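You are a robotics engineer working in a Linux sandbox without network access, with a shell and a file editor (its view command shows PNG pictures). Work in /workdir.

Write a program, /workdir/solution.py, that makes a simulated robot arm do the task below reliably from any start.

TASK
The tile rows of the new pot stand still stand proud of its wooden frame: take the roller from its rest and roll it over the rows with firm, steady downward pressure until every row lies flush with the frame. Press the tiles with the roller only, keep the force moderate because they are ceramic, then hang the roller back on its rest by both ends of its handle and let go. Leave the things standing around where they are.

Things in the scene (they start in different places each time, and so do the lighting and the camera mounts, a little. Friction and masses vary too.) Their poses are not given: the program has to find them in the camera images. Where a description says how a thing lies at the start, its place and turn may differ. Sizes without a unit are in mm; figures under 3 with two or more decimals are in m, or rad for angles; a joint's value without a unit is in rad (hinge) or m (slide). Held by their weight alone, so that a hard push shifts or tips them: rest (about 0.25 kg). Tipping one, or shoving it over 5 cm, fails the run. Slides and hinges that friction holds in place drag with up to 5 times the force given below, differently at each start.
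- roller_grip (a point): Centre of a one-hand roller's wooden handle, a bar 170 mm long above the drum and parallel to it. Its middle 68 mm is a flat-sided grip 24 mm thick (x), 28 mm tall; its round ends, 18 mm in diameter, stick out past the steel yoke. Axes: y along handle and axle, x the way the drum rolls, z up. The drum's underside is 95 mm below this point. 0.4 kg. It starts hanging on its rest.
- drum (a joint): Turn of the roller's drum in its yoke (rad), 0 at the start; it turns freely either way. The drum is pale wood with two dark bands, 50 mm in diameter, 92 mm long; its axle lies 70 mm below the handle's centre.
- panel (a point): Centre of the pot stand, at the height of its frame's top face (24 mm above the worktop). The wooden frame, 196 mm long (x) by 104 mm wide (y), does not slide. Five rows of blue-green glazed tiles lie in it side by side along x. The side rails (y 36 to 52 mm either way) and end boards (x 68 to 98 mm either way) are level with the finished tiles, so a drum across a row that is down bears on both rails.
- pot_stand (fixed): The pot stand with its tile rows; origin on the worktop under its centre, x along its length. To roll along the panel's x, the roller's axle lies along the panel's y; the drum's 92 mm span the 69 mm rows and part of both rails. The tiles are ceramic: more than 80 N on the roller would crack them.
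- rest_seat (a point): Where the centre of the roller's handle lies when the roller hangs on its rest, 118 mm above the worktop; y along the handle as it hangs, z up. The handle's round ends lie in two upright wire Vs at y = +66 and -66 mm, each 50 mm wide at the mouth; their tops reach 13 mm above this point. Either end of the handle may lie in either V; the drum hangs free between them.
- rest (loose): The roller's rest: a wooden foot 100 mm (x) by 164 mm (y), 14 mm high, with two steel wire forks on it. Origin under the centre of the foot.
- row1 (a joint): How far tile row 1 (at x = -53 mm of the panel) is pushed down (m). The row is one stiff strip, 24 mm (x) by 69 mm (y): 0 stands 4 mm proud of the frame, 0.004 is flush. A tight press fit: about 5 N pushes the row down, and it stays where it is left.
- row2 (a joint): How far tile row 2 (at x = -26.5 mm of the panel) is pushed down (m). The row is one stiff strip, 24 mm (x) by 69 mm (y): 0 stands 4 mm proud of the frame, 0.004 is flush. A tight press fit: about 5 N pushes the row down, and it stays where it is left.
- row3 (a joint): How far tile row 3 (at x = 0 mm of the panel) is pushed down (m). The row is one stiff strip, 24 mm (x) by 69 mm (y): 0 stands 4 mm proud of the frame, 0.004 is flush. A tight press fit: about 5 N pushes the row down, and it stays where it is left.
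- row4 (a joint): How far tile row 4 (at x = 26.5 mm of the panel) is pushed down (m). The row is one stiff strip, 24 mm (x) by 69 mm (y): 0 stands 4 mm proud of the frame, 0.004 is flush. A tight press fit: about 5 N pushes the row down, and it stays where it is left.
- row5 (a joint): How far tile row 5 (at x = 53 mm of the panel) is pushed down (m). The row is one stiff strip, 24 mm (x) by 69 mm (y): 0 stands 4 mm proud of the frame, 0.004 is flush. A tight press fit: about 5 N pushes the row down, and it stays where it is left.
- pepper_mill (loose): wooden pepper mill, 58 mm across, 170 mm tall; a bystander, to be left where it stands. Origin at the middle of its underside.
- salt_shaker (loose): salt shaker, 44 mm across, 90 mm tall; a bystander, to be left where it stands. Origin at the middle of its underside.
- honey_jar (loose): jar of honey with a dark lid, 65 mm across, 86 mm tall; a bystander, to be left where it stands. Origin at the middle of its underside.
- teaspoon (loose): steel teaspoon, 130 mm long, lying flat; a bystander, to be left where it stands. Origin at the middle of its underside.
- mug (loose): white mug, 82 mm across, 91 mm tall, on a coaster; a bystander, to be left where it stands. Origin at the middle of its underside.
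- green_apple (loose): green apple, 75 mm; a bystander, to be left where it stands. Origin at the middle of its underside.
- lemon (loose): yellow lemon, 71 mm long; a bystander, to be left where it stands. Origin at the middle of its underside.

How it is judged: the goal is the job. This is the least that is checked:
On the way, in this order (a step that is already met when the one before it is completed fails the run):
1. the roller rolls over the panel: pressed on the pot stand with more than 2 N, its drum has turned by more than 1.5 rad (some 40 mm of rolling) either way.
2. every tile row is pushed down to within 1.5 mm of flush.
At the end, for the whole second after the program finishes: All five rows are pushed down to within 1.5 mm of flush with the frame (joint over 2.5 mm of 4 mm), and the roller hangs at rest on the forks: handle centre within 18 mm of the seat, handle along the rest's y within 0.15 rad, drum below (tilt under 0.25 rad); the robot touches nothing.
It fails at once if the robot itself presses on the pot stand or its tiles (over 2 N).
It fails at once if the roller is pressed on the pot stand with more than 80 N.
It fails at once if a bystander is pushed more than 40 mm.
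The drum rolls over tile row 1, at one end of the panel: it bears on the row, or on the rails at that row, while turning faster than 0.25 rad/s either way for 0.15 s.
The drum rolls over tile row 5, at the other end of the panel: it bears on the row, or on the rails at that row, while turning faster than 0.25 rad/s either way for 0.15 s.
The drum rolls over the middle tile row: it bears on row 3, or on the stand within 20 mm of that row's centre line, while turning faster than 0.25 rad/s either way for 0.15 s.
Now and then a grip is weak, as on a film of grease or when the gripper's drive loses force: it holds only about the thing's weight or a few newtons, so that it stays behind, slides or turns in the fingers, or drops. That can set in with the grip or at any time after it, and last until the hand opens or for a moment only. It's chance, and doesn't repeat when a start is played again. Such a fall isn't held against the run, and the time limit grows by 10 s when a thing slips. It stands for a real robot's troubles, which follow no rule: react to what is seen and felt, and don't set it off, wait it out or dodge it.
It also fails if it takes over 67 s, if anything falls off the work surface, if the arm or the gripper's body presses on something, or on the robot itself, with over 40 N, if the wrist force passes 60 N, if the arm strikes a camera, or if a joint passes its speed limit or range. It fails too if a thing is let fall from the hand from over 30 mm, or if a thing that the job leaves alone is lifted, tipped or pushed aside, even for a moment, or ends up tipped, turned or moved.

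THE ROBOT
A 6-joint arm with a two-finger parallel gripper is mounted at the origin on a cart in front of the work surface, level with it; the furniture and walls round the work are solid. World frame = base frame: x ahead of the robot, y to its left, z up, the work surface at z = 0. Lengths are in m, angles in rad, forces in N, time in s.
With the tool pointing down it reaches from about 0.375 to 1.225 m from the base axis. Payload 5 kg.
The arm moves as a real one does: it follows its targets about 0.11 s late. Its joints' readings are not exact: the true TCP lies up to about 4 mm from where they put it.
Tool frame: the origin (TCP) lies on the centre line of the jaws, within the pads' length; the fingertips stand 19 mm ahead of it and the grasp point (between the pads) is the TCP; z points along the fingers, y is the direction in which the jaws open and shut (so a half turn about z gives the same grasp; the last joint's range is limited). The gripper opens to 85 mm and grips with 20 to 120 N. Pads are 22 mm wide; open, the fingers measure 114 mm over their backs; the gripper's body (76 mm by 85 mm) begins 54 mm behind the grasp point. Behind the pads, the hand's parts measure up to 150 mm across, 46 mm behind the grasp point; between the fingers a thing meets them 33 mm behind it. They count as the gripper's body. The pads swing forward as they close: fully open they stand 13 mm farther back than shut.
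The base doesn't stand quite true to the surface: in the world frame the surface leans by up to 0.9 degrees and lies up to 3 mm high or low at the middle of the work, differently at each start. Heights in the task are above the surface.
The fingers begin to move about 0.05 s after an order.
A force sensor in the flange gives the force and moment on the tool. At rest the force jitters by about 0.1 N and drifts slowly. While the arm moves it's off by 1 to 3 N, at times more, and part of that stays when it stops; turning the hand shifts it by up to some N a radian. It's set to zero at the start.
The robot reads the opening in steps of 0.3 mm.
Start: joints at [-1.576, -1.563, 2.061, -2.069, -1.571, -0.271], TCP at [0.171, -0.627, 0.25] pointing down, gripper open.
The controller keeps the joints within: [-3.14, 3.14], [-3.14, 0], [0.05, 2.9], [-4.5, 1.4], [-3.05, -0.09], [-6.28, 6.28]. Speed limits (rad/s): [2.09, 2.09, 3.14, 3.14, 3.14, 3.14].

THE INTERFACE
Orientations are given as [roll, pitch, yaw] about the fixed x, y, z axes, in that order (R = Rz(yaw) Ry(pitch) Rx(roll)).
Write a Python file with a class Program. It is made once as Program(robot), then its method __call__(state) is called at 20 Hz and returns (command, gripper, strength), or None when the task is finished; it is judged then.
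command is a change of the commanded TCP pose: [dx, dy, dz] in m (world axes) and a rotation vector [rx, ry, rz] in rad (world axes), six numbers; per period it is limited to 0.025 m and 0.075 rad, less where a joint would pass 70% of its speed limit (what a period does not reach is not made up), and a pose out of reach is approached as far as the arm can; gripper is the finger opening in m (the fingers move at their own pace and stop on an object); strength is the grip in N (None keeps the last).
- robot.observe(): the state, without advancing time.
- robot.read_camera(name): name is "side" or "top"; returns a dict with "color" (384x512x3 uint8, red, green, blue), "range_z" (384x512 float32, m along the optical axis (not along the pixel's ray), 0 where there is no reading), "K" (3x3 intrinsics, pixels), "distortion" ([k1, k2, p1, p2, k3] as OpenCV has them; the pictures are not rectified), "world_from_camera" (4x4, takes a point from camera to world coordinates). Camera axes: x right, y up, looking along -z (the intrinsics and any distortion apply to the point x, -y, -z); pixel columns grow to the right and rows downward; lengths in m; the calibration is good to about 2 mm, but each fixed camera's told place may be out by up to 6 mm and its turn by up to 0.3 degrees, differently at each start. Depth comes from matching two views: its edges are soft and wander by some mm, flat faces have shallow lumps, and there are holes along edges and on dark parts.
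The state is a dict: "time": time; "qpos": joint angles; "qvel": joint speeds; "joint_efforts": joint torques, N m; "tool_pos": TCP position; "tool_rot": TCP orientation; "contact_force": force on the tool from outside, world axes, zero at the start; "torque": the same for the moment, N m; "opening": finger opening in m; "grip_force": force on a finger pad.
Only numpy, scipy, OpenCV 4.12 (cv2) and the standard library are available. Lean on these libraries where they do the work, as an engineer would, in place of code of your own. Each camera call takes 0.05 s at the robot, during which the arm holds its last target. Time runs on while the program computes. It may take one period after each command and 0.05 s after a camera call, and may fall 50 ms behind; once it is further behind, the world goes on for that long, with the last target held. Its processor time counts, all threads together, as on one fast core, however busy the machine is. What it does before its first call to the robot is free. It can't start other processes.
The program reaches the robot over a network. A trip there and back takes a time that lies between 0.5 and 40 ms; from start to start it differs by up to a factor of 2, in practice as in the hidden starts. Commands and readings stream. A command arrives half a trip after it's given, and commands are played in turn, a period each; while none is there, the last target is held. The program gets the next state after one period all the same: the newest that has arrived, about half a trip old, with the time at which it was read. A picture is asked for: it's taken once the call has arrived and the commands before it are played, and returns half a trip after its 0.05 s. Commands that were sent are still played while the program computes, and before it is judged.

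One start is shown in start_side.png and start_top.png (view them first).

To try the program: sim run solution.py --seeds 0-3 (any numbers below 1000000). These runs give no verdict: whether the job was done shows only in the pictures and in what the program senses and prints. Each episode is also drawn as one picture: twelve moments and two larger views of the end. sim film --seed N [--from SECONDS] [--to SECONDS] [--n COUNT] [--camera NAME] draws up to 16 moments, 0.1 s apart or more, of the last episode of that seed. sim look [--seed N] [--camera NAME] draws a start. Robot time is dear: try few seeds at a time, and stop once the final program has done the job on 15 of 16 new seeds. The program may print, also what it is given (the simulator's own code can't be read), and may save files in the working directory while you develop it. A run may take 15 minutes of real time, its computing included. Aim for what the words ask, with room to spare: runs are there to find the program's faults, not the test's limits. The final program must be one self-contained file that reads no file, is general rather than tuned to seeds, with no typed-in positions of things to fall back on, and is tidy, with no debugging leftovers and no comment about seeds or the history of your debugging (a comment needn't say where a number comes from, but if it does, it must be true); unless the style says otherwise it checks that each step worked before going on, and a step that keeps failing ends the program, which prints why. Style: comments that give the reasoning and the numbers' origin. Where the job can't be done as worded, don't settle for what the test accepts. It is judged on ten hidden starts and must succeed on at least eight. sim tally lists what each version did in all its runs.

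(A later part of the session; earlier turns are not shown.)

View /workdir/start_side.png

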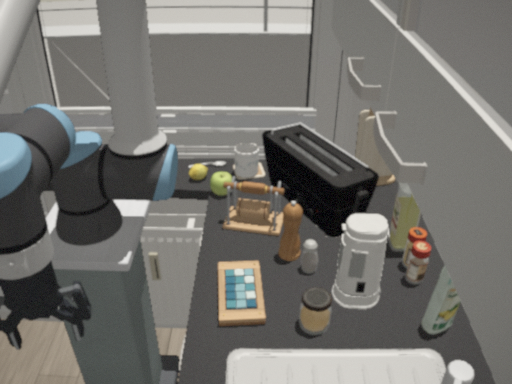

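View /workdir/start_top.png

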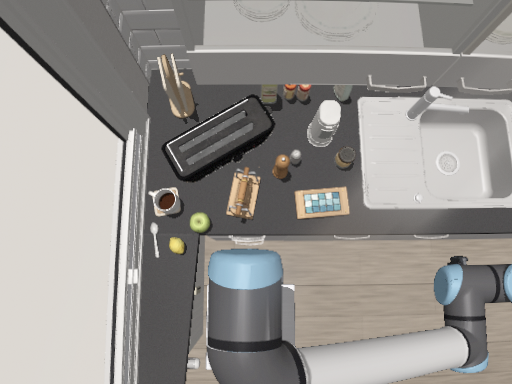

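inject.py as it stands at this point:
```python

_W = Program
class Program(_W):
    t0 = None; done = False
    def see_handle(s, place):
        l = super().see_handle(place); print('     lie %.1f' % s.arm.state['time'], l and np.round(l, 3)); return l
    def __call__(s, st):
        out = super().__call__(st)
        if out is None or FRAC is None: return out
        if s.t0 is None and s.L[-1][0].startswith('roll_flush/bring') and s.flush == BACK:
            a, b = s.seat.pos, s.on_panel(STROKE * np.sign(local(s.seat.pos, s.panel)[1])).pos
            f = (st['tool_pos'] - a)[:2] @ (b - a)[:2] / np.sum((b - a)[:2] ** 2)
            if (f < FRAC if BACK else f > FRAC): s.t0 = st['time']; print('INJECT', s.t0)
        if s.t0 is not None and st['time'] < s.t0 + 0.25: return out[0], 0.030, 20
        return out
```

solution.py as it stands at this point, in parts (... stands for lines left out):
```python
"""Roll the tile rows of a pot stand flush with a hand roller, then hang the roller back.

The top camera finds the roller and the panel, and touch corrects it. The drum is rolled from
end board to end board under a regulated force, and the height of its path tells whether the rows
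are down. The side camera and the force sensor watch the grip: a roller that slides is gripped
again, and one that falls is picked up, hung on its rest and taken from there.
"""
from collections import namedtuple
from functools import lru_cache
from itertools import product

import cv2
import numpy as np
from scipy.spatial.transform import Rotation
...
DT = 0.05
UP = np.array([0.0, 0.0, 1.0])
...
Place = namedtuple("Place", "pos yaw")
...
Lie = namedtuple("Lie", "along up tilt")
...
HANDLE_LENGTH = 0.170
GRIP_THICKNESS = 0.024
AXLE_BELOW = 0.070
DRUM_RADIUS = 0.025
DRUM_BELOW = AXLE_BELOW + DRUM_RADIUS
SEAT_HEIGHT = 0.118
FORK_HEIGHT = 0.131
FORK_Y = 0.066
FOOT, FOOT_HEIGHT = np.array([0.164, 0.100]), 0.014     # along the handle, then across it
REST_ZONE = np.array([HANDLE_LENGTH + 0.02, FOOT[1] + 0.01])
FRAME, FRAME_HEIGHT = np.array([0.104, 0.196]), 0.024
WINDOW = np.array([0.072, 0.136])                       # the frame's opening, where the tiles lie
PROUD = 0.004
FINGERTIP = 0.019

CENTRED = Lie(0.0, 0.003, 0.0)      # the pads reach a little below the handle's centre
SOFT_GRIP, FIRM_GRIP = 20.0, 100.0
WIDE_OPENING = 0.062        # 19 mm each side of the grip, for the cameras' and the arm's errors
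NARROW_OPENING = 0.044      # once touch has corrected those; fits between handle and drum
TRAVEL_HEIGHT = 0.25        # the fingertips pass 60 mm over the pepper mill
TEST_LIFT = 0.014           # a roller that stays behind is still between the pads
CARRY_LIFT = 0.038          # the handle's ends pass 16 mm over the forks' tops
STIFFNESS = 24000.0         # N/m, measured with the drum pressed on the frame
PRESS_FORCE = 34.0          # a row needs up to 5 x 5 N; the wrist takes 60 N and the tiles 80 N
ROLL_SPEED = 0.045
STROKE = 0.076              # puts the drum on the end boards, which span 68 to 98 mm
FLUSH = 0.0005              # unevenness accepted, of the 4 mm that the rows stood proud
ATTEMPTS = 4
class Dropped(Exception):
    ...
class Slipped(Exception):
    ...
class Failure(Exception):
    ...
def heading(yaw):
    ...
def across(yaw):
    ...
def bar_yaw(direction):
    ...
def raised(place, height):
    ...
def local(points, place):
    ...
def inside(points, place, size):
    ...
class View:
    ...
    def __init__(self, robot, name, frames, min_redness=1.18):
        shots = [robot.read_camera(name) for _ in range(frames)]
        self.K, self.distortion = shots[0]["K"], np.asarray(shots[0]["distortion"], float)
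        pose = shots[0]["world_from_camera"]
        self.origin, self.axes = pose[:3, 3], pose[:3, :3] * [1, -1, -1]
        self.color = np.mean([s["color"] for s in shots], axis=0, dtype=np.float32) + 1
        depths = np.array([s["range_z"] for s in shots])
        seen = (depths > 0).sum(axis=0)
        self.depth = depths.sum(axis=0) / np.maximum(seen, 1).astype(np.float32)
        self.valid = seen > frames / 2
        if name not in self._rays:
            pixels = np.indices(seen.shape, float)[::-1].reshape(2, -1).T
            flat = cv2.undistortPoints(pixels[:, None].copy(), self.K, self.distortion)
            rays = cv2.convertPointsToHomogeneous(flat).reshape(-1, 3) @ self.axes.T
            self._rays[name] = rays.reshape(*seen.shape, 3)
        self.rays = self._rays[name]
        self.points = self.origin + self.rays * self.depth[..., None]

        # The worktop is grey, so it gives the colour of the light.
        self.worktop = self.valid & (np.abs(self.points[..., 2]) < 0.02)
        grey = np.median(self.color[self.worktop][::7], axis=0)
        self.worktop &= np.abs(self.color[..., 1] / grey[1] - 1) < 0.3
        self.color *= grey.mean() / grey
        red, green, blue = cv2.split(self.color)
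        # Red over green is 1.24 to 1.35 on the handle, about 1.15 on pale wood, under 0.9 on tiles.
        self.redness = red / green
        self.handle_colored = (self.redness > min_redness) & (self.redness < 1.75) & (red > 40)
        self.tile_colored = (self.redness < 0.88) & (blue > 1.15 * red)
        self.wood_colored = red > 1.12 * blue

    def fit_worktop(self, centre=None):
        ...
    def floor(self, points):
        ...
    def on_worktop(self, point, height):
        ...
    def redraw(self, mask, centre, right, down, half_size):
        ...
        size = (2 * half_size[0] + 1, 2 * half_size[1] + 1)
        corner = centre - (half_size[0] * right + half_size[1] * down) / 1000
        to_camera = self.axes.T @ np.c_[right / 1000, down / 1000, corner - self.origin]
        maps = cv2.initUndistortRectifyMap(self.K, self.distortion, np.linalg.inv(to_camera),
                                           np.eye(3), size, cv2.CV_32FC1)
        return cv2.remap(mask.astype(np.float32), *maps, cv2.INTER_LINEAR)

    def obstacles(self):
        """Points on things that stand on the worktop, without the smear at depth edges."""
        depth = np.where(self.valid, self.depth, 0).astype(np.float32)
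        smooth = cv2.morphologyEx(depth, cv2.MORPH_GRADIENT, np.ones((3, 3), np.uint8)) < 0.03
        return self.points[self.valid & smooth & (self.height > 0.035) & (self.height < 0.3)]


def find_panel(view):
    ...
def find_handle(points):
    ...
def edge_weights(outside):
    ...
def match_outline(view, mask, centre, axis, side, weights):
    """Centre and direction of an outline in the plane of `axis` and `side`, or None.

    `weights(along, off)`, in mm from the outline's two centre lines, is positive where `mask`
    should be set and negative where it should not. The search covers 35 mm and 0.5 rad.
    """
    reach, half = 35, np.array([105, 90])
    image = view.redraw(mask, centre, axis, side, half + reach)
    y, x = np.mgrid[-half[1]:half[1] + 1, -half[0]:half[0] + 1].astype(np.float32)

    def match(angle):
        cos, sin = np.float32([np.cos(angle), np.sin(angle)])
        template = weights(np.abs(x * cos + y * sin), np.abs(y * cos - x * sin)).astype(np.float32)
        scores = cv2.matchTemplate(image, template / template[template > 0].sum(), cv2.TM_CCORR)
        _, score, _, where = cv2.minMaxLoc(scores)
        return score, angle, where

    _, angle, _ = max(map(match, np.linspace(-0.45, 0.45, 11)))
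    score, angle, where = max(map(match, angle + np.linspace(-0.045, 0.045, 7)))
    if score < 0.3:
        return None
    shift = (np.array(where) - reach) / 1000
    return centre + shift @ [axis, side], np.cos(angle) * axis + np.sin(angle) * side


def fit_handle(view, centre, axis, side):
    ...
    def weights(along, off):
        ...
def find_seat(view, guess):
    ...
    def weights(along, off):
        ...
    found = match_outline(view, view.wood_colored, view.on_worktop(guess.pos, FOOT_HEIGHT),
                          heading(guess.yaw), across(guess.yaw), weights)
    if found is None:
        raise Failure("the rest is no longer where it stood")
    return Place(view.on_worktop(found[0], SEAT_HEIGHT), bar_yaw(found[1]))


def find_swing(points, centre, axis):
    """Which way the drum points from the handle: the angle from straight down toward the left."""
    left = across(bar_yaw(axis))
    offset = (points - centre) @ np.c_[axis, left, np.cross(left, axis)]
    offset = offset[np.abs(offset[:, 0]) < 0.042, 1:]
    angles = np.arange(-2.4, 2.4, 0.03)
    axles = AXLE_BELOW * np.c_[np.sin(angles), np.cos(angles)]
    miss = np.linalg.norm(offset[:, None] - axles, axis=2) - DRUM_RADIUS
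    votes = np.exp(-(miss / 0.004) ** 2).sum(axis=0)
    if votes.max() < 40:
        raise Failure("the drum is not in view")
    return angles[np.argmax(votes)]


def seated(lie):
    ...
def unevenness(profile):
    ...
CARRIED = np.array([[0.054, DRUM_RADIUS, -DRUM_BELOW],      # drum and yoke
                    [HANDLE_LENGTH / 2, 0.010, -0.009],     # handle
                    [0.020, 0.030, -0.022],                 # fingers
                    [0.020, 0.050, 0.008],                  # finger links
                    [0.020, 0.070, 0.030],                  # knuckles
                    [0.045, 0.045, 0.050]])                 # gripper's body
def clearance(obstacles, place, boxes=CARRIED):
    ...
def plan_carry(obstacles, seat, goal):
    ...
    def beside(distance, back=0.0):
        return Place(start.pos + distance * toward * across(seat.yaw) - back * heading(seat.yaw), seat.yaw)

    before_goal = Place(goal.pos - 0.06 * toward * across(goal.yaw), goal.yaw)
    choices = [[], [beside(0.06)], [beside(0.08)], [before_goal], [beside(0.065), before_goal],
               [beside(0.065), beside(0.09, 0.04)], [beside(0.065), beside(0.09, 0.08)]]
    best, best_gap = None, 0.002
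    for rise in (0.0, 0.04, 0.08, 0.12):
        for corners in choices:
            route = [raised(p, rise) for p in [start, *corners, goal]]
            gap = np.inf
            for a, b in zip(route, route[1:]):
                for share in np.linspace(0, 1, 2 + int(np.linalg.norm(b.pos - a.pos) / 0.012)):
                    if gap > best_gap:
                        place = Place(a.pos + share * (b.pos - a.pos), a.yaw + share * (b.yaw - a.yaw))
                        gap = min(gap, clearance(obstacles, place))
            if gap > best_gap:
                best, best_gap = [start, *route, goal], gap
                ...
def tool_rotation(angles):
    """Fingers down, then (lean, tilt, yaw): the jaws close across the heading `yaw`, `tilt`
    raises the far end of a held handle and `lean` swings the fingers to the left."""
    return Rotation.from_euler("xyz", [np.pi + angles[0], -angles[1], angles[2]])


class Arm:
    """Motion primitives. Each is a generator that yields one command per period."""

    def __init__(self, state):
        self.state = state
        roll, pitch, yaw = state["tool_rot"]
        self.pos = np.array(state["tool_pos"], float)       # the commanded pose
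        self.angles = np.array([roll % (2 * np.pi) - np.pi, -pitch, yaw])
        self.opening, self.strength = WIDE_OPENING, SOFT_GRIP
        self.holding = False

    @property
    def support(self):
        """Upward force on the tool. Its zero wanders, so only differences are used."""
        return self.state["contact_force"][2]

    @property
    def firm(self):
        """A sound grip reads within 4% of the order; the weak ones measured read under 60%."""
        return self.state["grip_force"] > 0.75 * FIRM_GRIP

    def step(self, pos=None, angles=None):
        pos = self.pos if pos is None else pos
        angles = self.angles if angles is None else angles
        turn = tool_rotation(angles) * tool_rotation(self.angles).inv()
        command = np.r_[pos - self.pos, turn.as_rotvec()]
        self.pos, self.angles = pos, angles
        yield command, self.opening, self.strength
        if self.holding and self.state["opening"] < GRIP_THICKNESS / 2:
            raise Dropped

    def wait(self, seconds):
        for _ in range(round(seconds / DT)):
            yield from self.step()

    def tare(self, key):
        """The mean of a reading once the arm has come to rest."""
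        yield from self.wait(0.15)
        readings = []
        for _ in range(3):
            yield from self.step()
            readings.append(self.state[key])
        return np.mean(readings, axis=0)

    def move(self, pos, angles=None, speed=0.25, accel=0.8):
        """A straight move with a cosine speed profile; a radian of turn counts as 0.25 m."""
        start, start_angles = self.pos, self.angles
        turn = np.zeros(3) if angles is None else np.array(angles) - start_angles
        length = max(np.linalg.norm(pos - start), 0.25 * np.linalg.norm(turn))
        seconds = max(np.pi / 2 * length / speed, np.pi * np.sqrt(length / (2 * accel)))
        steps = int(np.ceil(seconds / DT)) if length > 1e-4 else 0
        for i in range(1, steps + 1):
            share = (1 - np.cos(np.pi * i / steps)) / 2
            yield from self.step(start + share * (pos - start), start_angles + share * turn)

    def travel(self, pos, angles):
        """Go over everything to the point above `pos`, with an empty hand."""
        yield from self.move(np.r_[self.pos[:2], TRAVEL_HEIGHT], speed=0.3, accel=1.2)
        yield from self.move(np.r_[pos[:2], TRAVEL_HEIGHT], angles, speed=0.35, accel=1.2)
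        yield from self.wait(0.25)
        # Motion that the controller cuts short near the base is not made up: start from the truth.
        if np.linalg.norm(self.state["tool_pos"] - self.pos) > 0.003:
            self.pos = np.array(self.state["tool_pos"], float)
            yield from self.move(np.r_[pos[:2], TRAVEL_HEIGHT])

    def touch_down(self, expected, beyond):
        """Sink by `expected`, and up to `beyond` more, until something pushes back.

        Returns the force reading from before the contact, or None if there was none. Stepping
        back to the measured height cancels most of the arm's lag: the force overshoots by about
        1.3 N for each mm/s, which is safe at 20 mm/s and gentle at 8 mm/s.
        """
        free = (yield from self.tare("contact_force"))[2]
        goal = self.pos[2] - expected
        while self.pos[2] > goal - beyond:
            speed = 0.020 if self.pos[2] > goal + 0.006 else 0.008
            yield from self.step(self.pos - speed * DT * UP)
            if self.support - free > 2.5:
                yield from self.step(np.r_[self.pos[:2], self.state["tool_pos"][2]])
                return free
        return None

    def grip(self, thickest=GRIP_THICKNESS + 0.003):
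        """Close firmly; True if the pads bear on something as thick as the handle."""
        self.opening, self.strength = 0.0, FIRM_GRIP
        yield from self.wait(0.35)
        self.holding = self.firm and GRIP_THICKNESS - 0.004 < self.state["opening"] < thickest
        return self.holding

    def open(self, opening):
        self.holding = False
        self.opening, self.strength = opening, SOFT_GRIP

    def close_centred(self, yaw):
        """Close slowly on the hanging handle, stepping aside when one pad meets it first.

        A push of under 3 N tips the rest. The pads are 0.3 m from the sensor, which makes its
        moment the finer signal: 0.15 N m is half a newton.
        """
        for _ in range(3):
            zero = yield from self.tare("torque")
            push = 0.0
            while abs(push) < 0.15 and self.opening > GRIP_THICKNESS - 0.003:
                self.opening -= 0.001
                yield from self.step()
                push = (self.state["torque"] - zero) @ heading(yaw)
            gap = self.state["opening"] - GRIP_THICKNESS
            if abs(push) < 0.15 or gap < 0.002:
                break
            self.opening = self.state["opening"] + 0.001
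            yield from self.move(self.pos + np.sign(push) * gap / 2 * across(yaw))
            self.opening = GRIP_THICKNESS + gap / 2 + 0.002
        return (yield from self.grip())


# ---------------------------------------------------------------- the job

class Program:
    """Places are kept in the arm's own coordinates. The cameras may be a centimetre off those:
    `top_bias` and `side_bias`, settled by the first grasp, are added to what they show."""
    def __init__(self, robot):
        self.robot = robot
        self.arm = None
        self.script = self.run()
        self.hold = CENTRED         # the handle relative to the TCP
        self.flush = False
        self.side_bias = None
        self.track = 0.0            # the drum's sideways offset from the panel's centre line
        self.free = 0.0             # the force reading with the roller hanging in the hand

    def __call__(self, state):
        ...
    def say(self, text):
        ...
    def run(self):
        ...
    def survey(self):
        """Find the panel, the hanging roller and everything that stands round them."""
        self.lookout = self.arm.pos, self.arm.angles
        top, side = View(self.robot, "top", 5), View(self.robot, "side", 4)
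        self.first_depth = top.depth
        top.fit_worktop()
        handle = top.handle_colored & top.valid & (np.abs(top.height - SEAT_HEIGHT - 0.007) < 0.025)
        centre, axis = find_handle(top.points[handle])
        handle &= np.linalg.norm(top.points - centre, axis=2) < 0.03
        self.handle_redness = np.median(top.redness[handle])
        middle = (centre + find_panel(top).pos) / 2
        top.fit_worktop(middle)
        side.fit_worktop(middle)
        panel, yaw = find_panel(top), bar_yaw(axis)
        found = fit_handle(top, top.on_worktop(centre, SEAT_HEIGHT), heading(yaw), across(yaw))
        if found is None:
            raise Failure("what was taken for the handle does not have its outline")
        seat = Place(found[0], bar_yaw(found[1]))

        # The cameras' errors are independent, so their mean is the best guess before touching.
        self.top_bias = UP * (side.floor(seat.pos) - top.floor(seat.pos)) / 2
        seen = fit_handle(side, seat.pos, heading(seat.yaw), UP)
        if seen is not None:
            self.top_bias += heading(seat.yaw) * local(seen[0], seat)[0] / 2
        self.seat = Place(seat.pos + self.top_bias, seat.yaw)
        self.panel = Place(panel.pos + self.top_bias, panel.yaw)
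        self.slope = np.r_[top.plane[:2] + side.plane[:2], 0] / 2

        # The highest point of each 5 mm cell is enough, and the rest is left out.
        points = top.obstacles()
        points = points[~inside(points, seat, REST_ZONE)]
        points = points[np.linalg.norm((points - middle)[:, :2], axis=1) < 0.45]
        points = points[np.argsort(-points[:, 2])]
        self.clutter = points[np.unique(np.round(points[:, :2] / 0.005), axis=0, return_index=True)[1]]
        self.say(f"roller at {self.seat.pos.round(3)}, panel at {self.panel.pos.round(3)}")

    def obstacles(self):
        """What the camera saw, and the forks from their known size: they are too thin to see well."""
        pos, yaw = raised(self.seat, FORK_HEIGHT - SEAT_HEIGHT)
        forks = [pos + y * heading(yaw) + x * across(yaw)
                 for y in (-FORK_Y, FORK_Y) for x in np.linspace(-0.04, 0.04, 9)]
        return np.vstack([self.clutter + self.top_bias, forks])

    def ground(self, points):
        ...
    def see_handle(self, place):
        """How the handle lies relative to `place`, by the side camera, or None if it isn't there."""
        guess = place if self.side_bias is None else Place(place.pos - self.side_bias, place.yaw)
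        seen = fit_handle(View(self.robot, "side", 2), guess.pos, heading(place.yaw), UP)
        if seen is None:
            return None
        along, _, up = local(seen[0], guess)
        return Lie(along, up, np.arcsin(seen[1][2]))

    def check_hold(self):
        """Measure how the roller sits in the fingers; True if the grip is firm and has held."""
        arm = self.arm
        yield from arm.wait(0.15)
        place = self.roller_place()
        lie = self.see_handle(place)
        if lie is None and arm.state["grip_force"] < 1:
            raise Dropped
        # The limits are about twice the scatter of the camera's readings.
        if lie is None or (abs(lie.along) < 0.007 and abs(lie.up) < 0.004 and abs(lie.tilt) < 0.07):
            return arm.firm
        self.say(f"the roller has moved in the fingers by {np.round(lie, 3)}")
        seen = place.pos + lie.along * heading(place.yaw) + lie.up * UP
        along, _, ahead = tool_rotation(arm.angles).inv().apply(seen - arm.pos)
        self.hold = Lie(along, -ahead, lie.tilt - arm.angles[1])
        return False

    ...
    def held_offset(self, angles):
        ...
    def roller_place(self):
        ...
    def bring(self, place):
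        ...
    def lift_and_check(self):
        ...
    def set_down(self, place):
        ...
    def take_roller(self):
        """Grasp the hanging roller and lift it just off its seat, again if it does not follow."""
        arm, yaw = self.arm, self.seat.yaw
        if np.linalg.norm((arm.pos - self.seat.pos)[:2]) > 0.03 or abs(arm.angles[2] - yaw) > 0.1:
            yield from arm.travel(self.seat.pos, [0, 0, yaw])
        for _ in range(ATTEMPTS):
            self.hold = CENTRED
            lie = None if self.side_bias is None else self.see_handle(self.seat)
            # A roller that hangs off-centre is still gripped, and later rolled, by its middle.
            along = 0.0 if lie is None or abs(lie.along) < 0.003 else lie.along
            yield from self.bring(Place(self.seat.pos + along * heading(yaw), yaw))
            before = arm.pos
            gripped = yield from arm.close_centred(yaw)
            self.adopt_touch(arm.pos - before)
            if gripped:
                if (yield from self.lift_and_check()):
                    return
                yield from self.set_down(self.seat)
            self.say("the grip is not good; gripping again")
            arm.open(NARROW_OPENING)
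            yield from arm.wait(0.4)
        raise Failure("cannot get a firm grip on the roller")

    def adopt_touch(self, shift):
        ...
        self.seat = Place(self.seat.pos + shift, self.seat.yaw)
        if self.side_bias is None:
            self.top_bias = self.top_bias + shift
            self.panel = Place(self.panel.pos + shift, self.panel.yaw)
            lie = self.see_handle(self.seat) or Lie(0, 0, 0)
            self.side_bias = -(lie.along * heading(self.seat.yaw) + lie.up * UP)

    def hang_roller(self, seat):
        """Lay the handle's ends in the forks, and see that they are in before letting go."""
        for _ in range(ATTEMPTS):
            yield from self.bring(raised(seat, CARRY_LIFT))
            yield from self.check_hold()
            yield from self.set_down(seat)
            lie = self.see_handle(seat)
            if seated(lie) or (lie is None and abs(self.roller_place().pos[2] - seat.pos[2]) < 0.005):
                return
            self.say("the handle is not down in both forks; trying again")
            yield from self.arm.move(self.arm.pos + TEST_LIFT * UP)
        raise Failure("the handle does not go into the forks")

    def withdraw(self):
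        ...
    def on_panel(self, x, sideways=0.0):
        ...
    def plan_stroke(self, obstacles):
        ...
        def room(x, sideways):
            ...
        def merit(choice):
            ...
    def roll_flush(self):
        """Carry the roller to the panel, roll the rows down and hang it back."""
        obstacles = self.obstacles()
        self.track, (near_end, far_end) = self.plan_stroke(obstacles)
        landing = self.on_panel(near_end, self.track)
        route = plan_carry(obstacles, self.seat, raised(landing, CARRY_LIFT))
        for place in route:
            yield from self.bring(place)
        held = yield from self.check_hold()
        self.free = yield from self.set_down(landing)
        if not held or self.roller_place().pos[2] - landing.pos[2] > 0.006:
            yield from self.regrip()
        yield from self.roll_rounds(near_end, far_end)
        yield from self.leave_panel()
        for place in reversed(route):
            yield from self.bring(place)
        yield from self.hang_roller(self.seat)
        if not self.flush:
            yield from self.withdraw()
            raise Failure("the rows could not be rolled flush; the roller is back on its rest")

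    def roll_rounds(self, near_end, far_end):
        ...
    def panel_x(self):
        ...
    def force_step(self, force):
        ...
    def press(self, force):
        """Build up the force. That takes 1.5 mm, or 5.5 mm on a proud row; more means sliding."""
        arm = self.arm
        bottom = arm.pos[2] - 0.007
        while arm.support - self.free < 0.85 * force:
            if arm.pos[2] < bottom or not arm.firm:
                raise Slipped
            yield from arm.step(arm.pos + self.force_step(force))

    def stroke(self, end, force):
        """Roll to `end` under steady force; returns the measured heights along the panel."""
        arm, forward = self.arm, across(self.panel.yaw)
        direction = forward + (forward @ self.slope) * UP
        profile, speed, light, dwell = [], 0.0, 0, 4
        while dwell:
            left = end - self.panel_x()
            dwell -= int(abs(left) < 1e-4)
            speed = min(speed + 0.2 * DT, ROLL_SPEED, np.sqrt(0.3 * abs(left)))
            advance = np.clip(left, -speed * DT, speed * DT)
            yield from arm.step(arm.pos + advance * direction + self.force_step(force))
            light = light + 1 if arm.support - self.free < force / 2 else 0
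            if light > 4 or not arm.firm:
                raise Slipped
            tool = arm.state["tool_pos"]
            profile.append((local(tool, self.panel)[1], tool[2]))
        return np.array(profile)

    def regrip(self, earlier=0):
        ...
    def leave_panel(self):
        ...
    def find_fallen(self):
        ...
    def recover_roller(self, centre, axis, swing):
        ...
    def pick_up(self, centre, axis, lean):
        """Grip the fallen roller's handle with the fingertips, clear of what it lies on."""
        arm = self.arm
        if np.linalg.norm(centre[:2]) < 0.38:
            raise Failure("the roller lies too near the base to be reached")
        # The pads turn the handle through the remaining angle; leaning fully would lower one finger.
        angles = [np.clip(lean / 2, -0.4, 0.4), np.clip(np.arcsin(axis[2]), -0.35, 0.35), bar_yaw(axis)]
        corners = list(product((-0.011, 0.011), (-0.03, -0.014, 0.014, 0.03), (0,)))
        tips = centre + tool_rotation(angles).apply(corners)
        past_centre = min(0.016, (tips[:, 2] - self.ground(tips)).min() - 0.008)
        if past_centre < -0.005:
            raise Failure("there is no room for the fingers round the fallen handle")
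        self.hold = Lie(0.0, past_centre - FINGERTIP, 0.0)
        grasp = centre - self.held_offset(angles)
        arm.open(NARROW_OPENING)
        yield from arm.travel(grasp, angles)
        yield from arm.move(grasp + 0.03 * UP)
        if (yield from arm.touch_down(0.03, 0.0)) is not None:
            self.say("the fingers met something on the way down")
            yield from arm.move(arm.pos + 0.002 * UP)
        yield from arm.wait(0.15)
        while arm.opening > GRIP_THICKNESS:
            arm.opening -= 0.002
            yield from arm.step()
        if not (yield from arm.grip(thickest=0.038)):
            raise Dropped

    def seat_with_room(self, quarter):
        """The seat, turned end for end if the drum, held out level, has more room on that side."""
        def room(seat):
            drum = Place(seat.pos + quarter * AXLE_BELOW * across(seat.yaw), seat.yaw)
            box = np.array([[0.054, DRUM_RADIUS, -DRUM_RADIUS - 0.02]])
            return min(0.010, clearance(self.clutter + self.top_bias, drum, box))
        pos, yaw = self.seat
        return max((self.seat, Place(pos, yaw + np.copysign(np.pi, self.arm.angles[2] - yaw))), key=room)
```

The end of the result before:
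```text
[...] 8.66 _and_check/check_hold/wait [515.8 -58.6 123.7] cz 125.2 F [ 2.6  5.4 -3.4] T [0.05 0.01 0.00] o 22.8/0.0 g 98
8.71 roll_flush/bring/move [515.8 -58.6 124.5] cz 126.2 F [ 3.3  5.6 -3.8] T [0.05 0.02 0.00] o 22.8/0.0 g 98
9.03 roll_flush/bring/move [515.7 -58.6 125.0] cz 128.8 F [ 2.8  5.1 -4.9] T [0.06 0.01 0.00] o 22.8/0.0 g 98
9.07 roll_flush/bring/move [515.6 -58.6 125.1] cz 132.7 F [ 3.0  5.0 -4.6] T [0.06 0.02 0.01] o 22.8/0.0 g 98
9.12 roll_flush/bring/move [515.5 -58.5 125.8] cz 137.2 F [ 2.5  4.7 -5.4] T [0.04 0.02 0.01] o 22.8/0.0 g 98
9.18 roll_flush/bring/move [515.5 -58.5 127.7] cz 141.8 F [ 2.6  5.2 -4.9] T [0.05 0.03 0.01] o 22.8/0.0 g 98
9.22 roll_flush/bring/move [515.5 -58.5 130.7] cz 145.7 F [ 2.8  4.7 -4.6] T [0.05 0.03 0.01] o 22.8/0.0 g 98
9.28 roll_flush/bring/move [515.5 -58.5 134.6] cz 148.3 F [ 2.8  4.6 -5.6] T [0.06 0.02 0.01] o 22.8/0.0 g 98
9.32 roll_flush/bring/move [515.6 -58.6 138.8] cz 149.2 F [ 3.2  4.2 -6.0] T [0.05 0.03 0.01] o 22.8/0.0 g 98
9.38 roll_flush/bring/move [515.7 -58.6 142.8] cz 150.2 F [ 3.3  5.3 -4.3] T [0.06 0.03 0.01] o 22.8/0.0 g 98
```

```bash
cd /workdir; (cat solution.py wrap.py; cat <<'E'

_W = Program
class Program(_W):
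    def run(s):
        s.survey(); a = s.arm
        yield from a.travel(s.seat.pos, [0, 0, s.seat.yaw])
        View(s.robot, 'top', 2)
        yield from s.bring(s.seat); yield from a.wait(.3)
        View(s.robot, 'top', 2); View(s.robot, 'side', 2)
        yield from a.close_centred(s.seat.yaw)
        View(s.robot, 'side', 2)
E
) > dev.py; sim run dev.py --seeds 100,102,103,105,3,21 | grep -E "^seed.*ran|data|rror" | tee A.txt
cat > t10.py <<'E'
from solution import *
import pickle,re
class R:
    def __init__(s,S): s.S=list(S)
    def read_camera(s,n):
        i=[k for k,x in enumerate(s.S) if x[1]==n][0]; s.t=s.S[i][0]; return s.S.pop(i)[2]
np.set_printoptions(precision=1,suppress=True)
rows=[]
for f in re.findall(r'data/r\d+.pkl',open('A.txt').read()):
    L,S=pickle.load(open(f,'rb'));View._rays.clear();r=R(S)
    P=Program(r);P.arm=Arm(L[0][1]);P.say=lambda t:0;P.survey();ims=[]
    y=P.seat.yaw;B=np.c_[heading(y),across(y)]
    print(f,'touch: across',((L[-1][2]-P.seat.pos+P.top_bias)@B*1e3)[1].round(1),'cams along',(P.top_bias@B*1e3)[0].round(1),'zb',round(P.top_bias[2]*1e3,1))
    for k in range(2):
        v=View(r,'top',2);p=[l[1]['tool_pos'] for l in L if l[1]['time']==r.t][0]
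        blue=(v.color[...,2]>1.2*v.color[...,0])
        near=blue&v.valid&(np.linalg.norm((v.points-p)[...,:2],axis=2)<.06)&(v.points[...,2]>p[2]+.25)
        print('   H',np.percentile(v.points[near][:,2]+P.top_bias[2]-p[2],[2,10,50,90])*1e3,end=' ')
        c=p+UP*(.315-P.top_bias[2]);m=v.redraw(blue,c,heading(y),across(y),(80,80))>.5
        lab=cv2.connectedComponents(m.astype(np.uint8))[1];pts=np.argwhere(lab==lab[80,80])[:,::-1]-80
        print('bias',-pts.mean(0),'r %.1f'%np.sqrt(len(pts)/np.pi),cv2.minEnclosingCircle(pts.astype(np.float32))[1].__round__(1))
        ims.append(cv2.merge([v.redraw(v.color[...,k],c,heading(y),across(y),(80,80)) for k in (2,1,0)]))
    View(r,'side',2);v=View(r,'side',2);p=L[-1][1]['tool_pos']
    ims.append(cv2.merge([v.redraw(v.color[...,k],p,heading(y),-UP,(80,80)) for k in (2,1,0)]))
    rows.append(np.vstack(ims))
cv2.imwrite('a.png',cv2.resize(np.hstack(rows).clip(0,255).astype(np.uint8),None,fx=2,fy=2))
E
OMP_NUM_THREADS=1 python3 t10.py
```

View /workdir/a.png

```text
seed 100: ran (10.36 s, 0.25 s of it while the program computed)
    data/r19142393.pkl
seed 102: ran (10.16 s, 0.19 s of it while the program computed)
    data/r19127801.pkl
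seed 103: ran (9.62 s, 0.22 s of it while the program computed)
    data/r19131978.pkl
seed 105: ran (10.46 s, 0.25 s of it while the program computed)
    data/r19132503.pkl
seed 3: ran (9.31 s, 0.28 s of it while the program computed)
    data/r19170699.pkl
seed 21: ran (10.45 s, 0.37 s of it while the program computed)
    data/r19179518.pkl
data/r19142393.pkl touch: across 10.6 cams along -2.5 zb -2.0
   H [303.6 314.2 321.  324.5] bias [ 7.  -1.7] r 48.6 66.3
   H [300.5 315.3 321.7 324.9] bias [-3.2 -5.7] r 52.6 73.1
data/r19127801.pkl touch: across -0.0 cams along -2.0 zb -7.1
   H [305.3 316.9 322.3 324.9] bias [-6.6  2.8] r 50.1 77.3
   H [294.7 316.  322.7 325.3] bias [-11.7  -3.9] r 51.2 64.4
data/r19131978.pkl touch: across -6.6 cams along -4.5 zb 7.8
   H [305.1 319.5 325.5 328.3] bias [ 1.1 -8.8] r 45.1 47.4
   H [302.6 319.1 325.3 327.5] bias [  1.3 -10.2] r 45.0 47.2
data/r19132503.pkl touch: across -4.7 cams along 1.0 zb -0.1
   H [304.8 317.9 324.3 326.9] bias [-0.2 -7.1] r 45.9 50.8
   H [302.8 318.4 324.7 327. ] bias [-0.4 -6.8] r 45.7 47.6
data/r19170699.pkl touch: across 8.1 cams along 0.5 zb -3.4
   H [304.6 317.5 323.6 326.3] bias [2.3 1.8] r 44.8 47.1
   H [305.4 316.8 323.5 326.1] bias [2.6 1.8] r 45.0 47.1
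data/r19179518.pkl touch: across -3.6 cams along -2.0 zb -5.6
   H [302.  320.8 326.  328.8] bias [ 0.9 -3.5] r 46.2 47.7
   H [304.2 320.1 325.5 328.2] bias [ 0.4 -4.4] r 46.1 47.3
```

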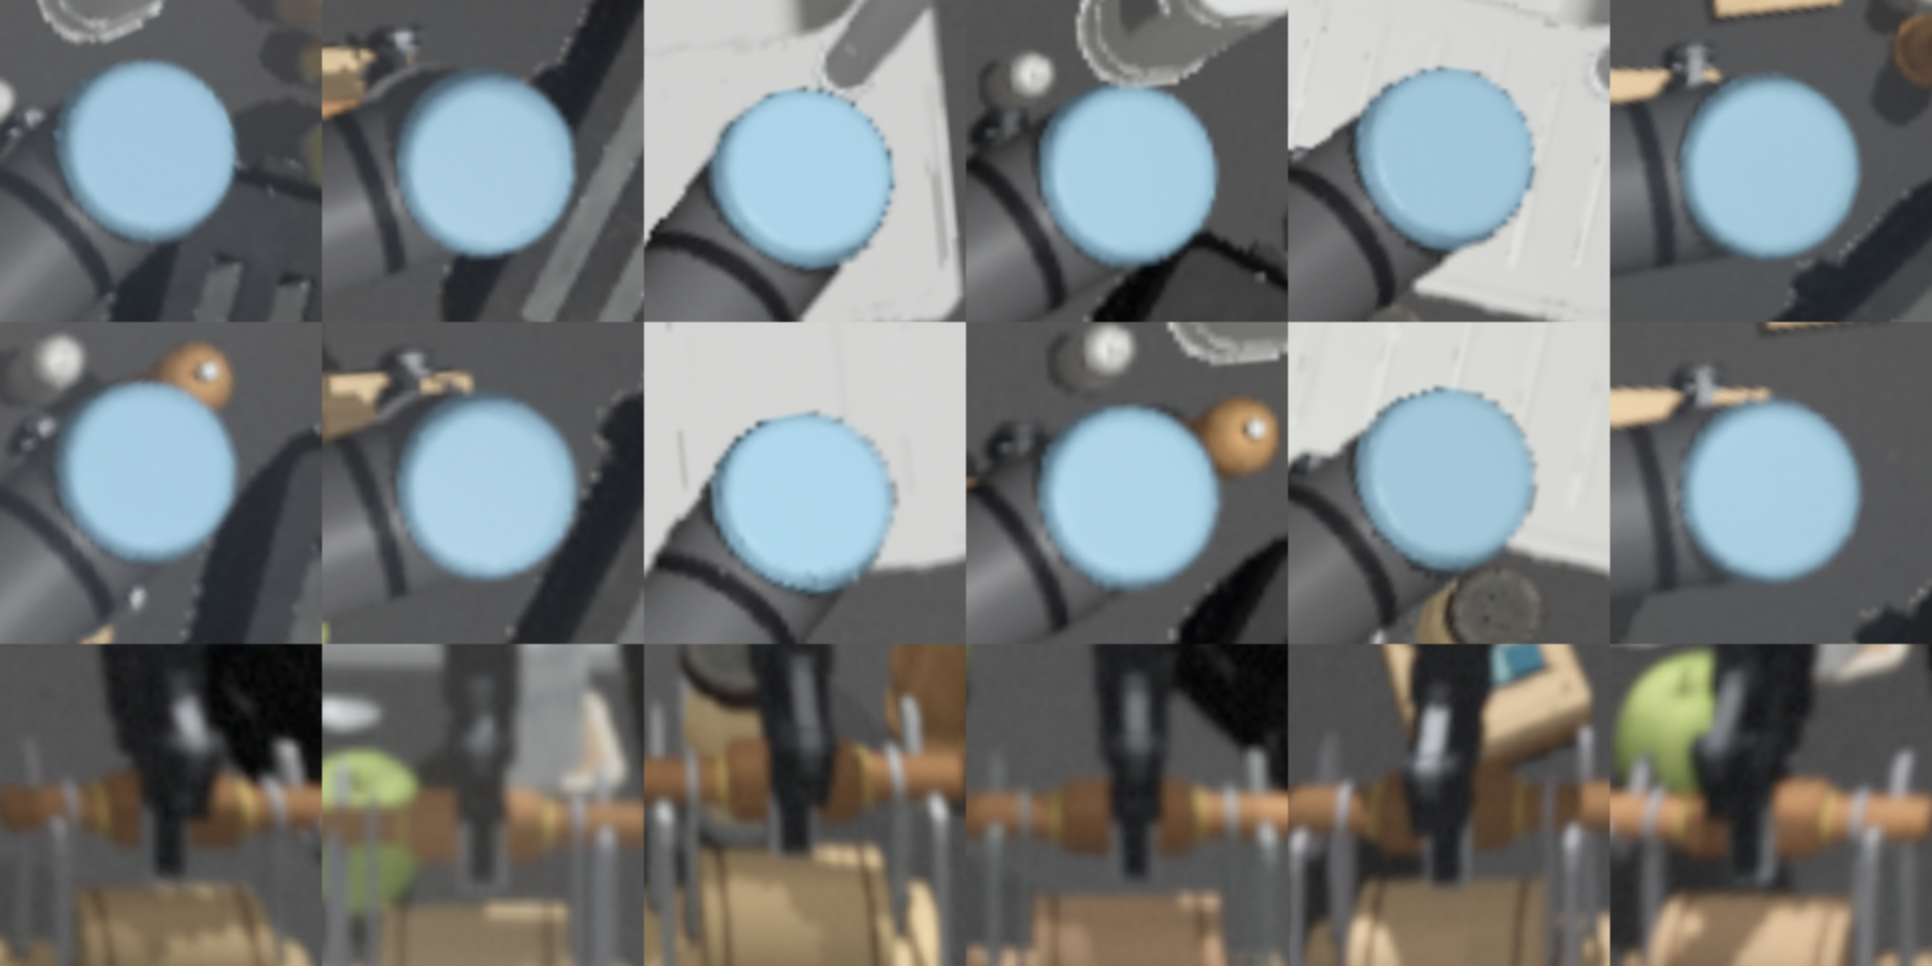

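```bash
cd /workdir; python3 - <<'E'
s=open('solution.py').read()
def rep(a,b):
    global s
    assert s.count(a)==1,a
    s=s.replace(a,b)
rep("The top camera finds the roller and the panel, and touch corrects it. The drum is rolled from\nend board to end board under a regulated force, and the height of its path tells whether the rows\nare down. The side camera and the force sensor watch the grip: a roller that slides is gripped\nagain, and one that falls is picked up, hung on its rest and taken from there.",
"The top camera finds the roller and the panel; its view of the arm, and touch, correct its error.\nThe drum is rolled from end board to end board under a regulated force, and the height of its path\ntells whether the rows are down. The side camera and the force readings watch the grip: a roller\nthat slides is gripped again, and one that falls is picked up and hung on its rest to start anew.")
rep("FINGERTIP = 0.019\n","FINGERTIP = 0.019\n# The blue cap on the wrist, on the tool's axis, as measured in the top camera's pictures.\nCAP_HEIGHT, CAP_RADIUS = 0.310, 0.0455\n")
rep('''        self.wood_colored = red > 1.12 * blue
''','''        self.wood_colored = red > 1.12 * blue
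        self.cap_colored = (blue > 1.15 * red) & (blue > 90)
''')
rep('''    should be set and negative where it should not. The search covers 35 mm and 0.5 rad.
''','''    should be set and negative where it should not. The search covers 35 mm and 0.5 rad.
    Each half must match by itself: with one end hidden, the direction would be a guess.
''')
a=s.index("    def match(angle):");b=s.index("    shift = (np.array(where)")
s=s[:a]+'''    def template(angle):
        cos, sin = np.float32([np.cos(angle), np.sin(angle)])
        values = weights(np.abs(x * cos + y * sin), np.abs(y * cos - x * sin)).astype(np.float32)
        return values / values[values > 0].sum()

    def match(angle):
        _, score, _, where = cv2.minMaxLoc(cv2.matchTemplate(image, template(angle), cv2.TM_CCORR))
        return score, angle, where

    _, angle, _ = max(map(match, np.linspace(-0.45, 0.45, 11)))
    _, angle, where = max(map(match, angle + np.linspace(-0.045, 0.045, 7)))
    fit = template(angle) * image[where[1]:, where[0]:][:x.shape[0], :x.shape[1]]
    print('      halves', 2 * fit[x < 0].sum(), 2 * fit[x > 0].sum())
    if 2 * min(fit[x < 0].sum(), fit[x > 0].sum()) < 0.35:
        return None
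'''+s[b:]
rep('''def find_swing(''','''def find_cap(view, guess):
    """Centre of the wrist's cap near `guess`, or None if it is not seen whole."""
    half = 70
    mask = view.cap_colored & (~view.valid | (view.points[..., 2] > guess[2] - 0.15))
    disc = view.redraw(mask, guess, heading(0), across(0), (half, half)) > 0.5
    _, labels, stats, centres = cv2.connectedComponentsWithStats(disc.astype(np.uint8))
    label = labels[half, half]
    if label == 0 or abs(np.sqrt(stats[label, cv2.CC_STAT_AREA] / np.pi) / 1000 - CAP_RADIUS) > 0.0025:
        return None
    return guess + np.r_[centres[label] - half, 0] / 1000


def find_swing(''')
rep('''        self.holding = False

    @property
    def support''','''        self.holding = False
        self.faltered = False       # the grip has been weak at some time since it was taken

    @property
    def support''')
rep('''        if self.holding and self.state["opening"] < GRIP_THICKNESS / 2:
            raise Dropped
''','''        if self.holding:
            self.faltered |= not self.firm
            if self.state["opening"] < GRIP_THICKNESS / 2:
                raise Dropped
''')
rep('''        self.holding = self.firm and GRIP''','''        self.faltered = False
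        self.holding = self.firm and GRIP''')
rep('''    `top_bias` and `side_bias`, settled by the first grasp, are added to what they show."""''','''    `top_bias` and `side_bias`, settled up to the first grasp, are added to what they show."""''')
rep('''        self.side_bias = None
        self.track''','''        self.calibrated = False
        self.track''')
rep('''        # The cameras' errors are independent, so their mean is the best guess before touching.
        self.top_bias = UP * (side.floor(seat.pos) - top.floor(seat.pos)) / 2
        seen = fit_handle(side, seat.pos, heading(seat.yaw), UP)
        if seen is not None:
            self.top_bias += heading(seat.yaw) * local(seen[0], seat)[0] / 2
        self.seat = Place(seat.pos + self.top_bias, seat.yaw)
        self.panel = Place(panel.pos + self.top_bias, panel.yaw)
        self.slope''','''        # The cameras' errors are independent, so their mean is the best guess for a start.
        seen = fit_handle(side, seat.pos, heading(seat.yaw), UP)
        self.seat, self.panel, self.top_bias = seat, panel, np.zeros(3)
        self.side_bias = np.zeros(3) if seen is None else seat.pos - seen[0]
        self.shift_scene(UP * (side.floor(seat.pos) - top.floor(seat.pos)) / 2
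                         - heading(seat.yaw) * (self.side_bias @ heading(seat.yaw)) / 2)
        self.slope''')
rep('''    def obstacles(self):
        """What the camera saw''','''    def shift_scene(self, shift):
        """Everything stands `shift` away from where it was thought to."""
        self.seat = Place(self.seat.pos + shift, self.seat.yaw)
        self.panel = Place(self.panel.pos + shift, self.panel.yaw)
        self.top_bias, self.side_bias = self.top_bias + shift, self.side_bias + shift

    def calibrate_top(self):
        """Compare where the top camera sees the wrist with where the arm has it; good to some 3 mm."""
        expected = self.arm.pos + CAP_HEIGHT * UP - self.top_bias
        seen = find_cap(View(self.robot, "top", 2), expected)
        print('     cap', None if seen is None else expected - seen)
        if seen is not None:
            self.shift_scene(expected - seen)

    def obstacles(self):
        """What the camera saw''')
rep("        guess = place if self.side_bias is None else Place(place.pos - self.side_bias, place.yaw)\n","        guess = Place(place.pos - self.side_bias, place.yaw)\n")
rep('''        """How the handle lies relative to `place`, by the side camera, or None if it isn't there."""''','''        """How the handle lies relative to `place`, or None unless the side camera sees both ends."""''')
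rep('''(abs(lie.along) < 0.007 and abs(lie.up) < 0.004 and abs(lie.tilt) < 0.07):
            return arm.firm''','''(abs(lie.along) < 0.011 and abs(lie.up) < 0.005 and abs(lie.tilt) < 0.08):
            return not arm.faltered''')
rep("# The limits are about twice the scatter of the camera's readings.","# The limits lie above the errors of the camera's readings.")
a=s.index("        for _ in range(ATTEMPTS):\n            self.hold = CENTRED");b=s.index("    def hang_roller")
s=s[:a]+'''        if not self.calibrated:
            self.calibrate_top()
        for _ in range(ATTEMPTS):
            self.hold = CENTRED
            lie = self.see_handle(self.seat) if self.calibrated else None
            # A roller that hangs off-centre is still gripped, and later rolled, by its middle.
            along = lie.along if seated(lie) and abs(lie.along) > 0.005 else 0.0
            place = Place(self.seat.pos + along * heading(yaw), yaw)
            yield from self.bring(Place(np.r_[place.pos[:2], self.roller_place().pos[2]], yaw))
            yield from self.bring(place)
            before = arm.pos
            gripped = yield from arm.close_centred(yaw)
            # What the pads find is the camera's error the first time; later the rest has moved.
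            if self.calibrated:
                self.seat = Place(self.seat.pos + arm.pos - before, yaw)
            else:
                self.shift_scene(arm.pos - before)
                self.calibrated = True
            if gripped:
                if (yield from self.lift_and_check()):
                    return
                yield from self.set_down(self.seat)
            self.say("the grip is not good; gripping again")
            arm.open(NARROW_OPENING)
            yield from arm.wait(0.4)
        raise Failure("cannot get a firm grip on the roller")

    def carry(self, route):
        """Follow `route`; once the grip has faltered, allow for how far the roller has slid."""
        for place in route:
            yield from self.bring(place)
            if self.arm.faltered and not (yield from self.check_hold()):
                yield from self.bring(place)

'''+s[b:]
rep('''        for place in route:
            yield from self.bring(place)
        held =''','''        yield from self.carry(route)
        held =''')
rep('''        for place in reversed(route):
            yield from self.bring(place)
''','''        yield from self.carry(route[::-1])
''')
rep("best, best_gap = [start, *route, goal], gap","best, best_gap = [start, *route, goal] if rise else route, gap")
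rep("if arm.pos[2] < bottom or not arm.firm:","if arm.pos[2] < bottom or arm.faltered:")
rep("if light > 4 or not arm.firm:","if light > 4 or arm.faltered:")
rep("if not held or self.roller_place()","if not held or self.arm.faltered or self.roller_place()")
a=s.index("        yield from arm.move(grasp + 0.03 * UP)");b=s.index("    def seat_with_room")
s=s[:a]+'''        # A finger that lands on the handle is off to one side, and it may be either.
        for aside in (0.0, 0.007, -0.007):
            yield from arm.move(np.r_[grasp[:2] + aside * across(angles[2])[:2], arm.pos[2]])
            yield from arm.move(np.r_[arm.pos[:2], grasp[2] + 0.026])
            if (yield from arm.touch_down(0.006, 0.020)) is None:
                break
            if arm.pos[2] < grasp[2] + 0.005:
                yield from arm.move(arm.pos + 0.002 * UP)
                break
            yield from arm.move(np.r_[arm.pos[:2], grasp[2] + 0.026])
        else:
            raise Failure("the fingers do not get round the fallen handle")

        for _ in range(ATTEMPTS):
            while arm.opening > GRIP_THICKNESS:
                arm.opening -= 0.002
                yield from arm.step()
            if (yield from arm.grip(thickest=0.038)):
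                return
            if arm.state["opening"] < GRIP_THICKNESS - 0.004:
                break
            arm.open(NARROW_OPENING)
            yield from arm.wait(0.3)
        raise Dropped

'''+s[b:]
open('solution.py','w').write(s)
E
sed -i "s/startswith('roll_flush\/bring')/startswith('roll_flush\/carry')/" inject.py
(cat solution.py wrap.py; echo "FRAC=0.9; BACK=True"; cat inject.py) > devA.py; (cat solution.py wrap.py; echo "FRAC=None; BACK=True"; cat inject.py) > devB.py
sed -i '/print(.      halves/d; /print(.     cap/d' solution.py
(sim run devA.py --seeds 100 > A.txt &  sim run devB.py --seeds 106 > B.txt; wait); cat A.txt B.txt
```

```text
seed 100: ran (53.43 s, 1.0 s of it while the program computed)
  peaks (forces smoothed over 0.04 s; joint_speed as a share of its limit): {'wrist_N': 34.36, 'joint_speed': 0.32}
  printed:
          halves 0.73395824 0.63207424
          halves 0.66921043 0.52939147
      0.0 s: roller at [ 0.519 -0.069  0.114], panel at [ 0.447 -0.347  0.022]
         cap [0.006  0.0085 0.    ]
          halves 0.6957307 0.68162465
         lie 9.2 [ 0.006 -0.002 -0.015]
          halves 0.13958657 0.73936313
         lie 13.6 None
     24.8 s: rolled with 34 N; the drum's path is level within 0.09 mm
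          halves 0.16671586 0.75840104
         lie 25.3 None
    INJECT 26.9917
     27.5 s: the roller has left the fingers
          halves 0.0 0.0
         lie 28.0 None
     28.0 s: the roller is not seen on its rest; looking from above
          halves 0.51894987 0.60515237
          halves 0.7360332 0.57748854
     31.6 s: its handle is at [ 0.516 -0.196  0.01 ], the drum swung out by 1.74 rad
          halves 0.68647575 0.7213438
         lie 45.1 [ 0.007 -0.001 -0.   ]
          halves 0.5951781 0.54729605
         lie 48.2 [ 0.007  0.    -0.   ]
          halves 0.633682 0.52908176
         lie 51.8 [ 0.007  0.    -0.   ]
     51.8 s: done: the rows are flush and the roller hangs on its rest
    data/r19530763.pkl
seed 100 drawn, picture: /workdir/pics/film_52_100.png
1 run
seed 106: ran (64.48 s, 1.32 s of it while the program computed)
  peaks (forces smoothed over 0.04 s; joint_speed as a share of its limit): {'wrist_N': 34.63, 'joint_speed': 0.34}
  printed:
          halves 0.6914881 0.64425564
          halves 0.5995053 0.69075686
      0.0 s: roller at [ 0.437 -0.193  0.108], panel at [0.449 0.015 0.016]
         cap [0.0026 0.0051 0.    ]
          halves 0.68054044 0.70622385
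         lie 8.2 [ 0.    -0.003 -0.015]
          halves 0.6836617 0.62236786
         lie 10.6 [-0.002 -0.009  0.045]
     10.6 s: the roller has moved in the fingers by [-0.002 -0.009  0.045]
     13.8 s: gripping again on the panel
     14.7 s: the roller has left the fingers
          halves 0.038300037 0.055001125
         lie 15.9 None
     15.9 s: the roller is not seen on its rest; looking from above
          halves 0.65340304 0.4502287
          halves 0.6906376 0.6276077
     19.8 s: its handle is at [ 0.478 -0.04   0.029], the drum swung out by -1.38 rad
          halves 0.6509491 0.7916974
         lie 32.4 [ 0.     0.001 -0.   ]
          halves 0.6094369 0.65931714
         lie 35.5 [-0.001  0.    -0.   ]
          halves 0.6236684 0.67865855
         lie 39.2 [ 0.  0. -0.]
          halves 0.6037941 0.6813323
         lie 39.2 [-0.001  0.    -0.   ]
          halves 0.6575638 0.71246386
         lie 42.4 [-0.001 -0.002 -0.   ]
          halves 0.5579865 0.7065066
         lie 44.8 [ 0.    -0.003  0.015]
     55.8 s: rolled with 34 N; the drum's path is level within 0.08 mm
          halves 0.73891187 0.59699523
         lie 56.2 [-0.006 -0.003 -0.   ]
          halves 0.6556339 0.8043443
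         lie 58.6 [ 0.    -0.001  0.015]
          halves 0.5948286 0.74615544
         lie 61.6 [ 0.  0. -0.]
          halves 0.6113642 0.6531284
         lie 63.0 [-0.001  0.    -0.   ]
     63.0 s: done: the rows are flush and the roller hangs on its rest
    data/r19536054.pkl
seed 106 drawn, picture: /workdir/pics/film_51_106.png
1 run
```

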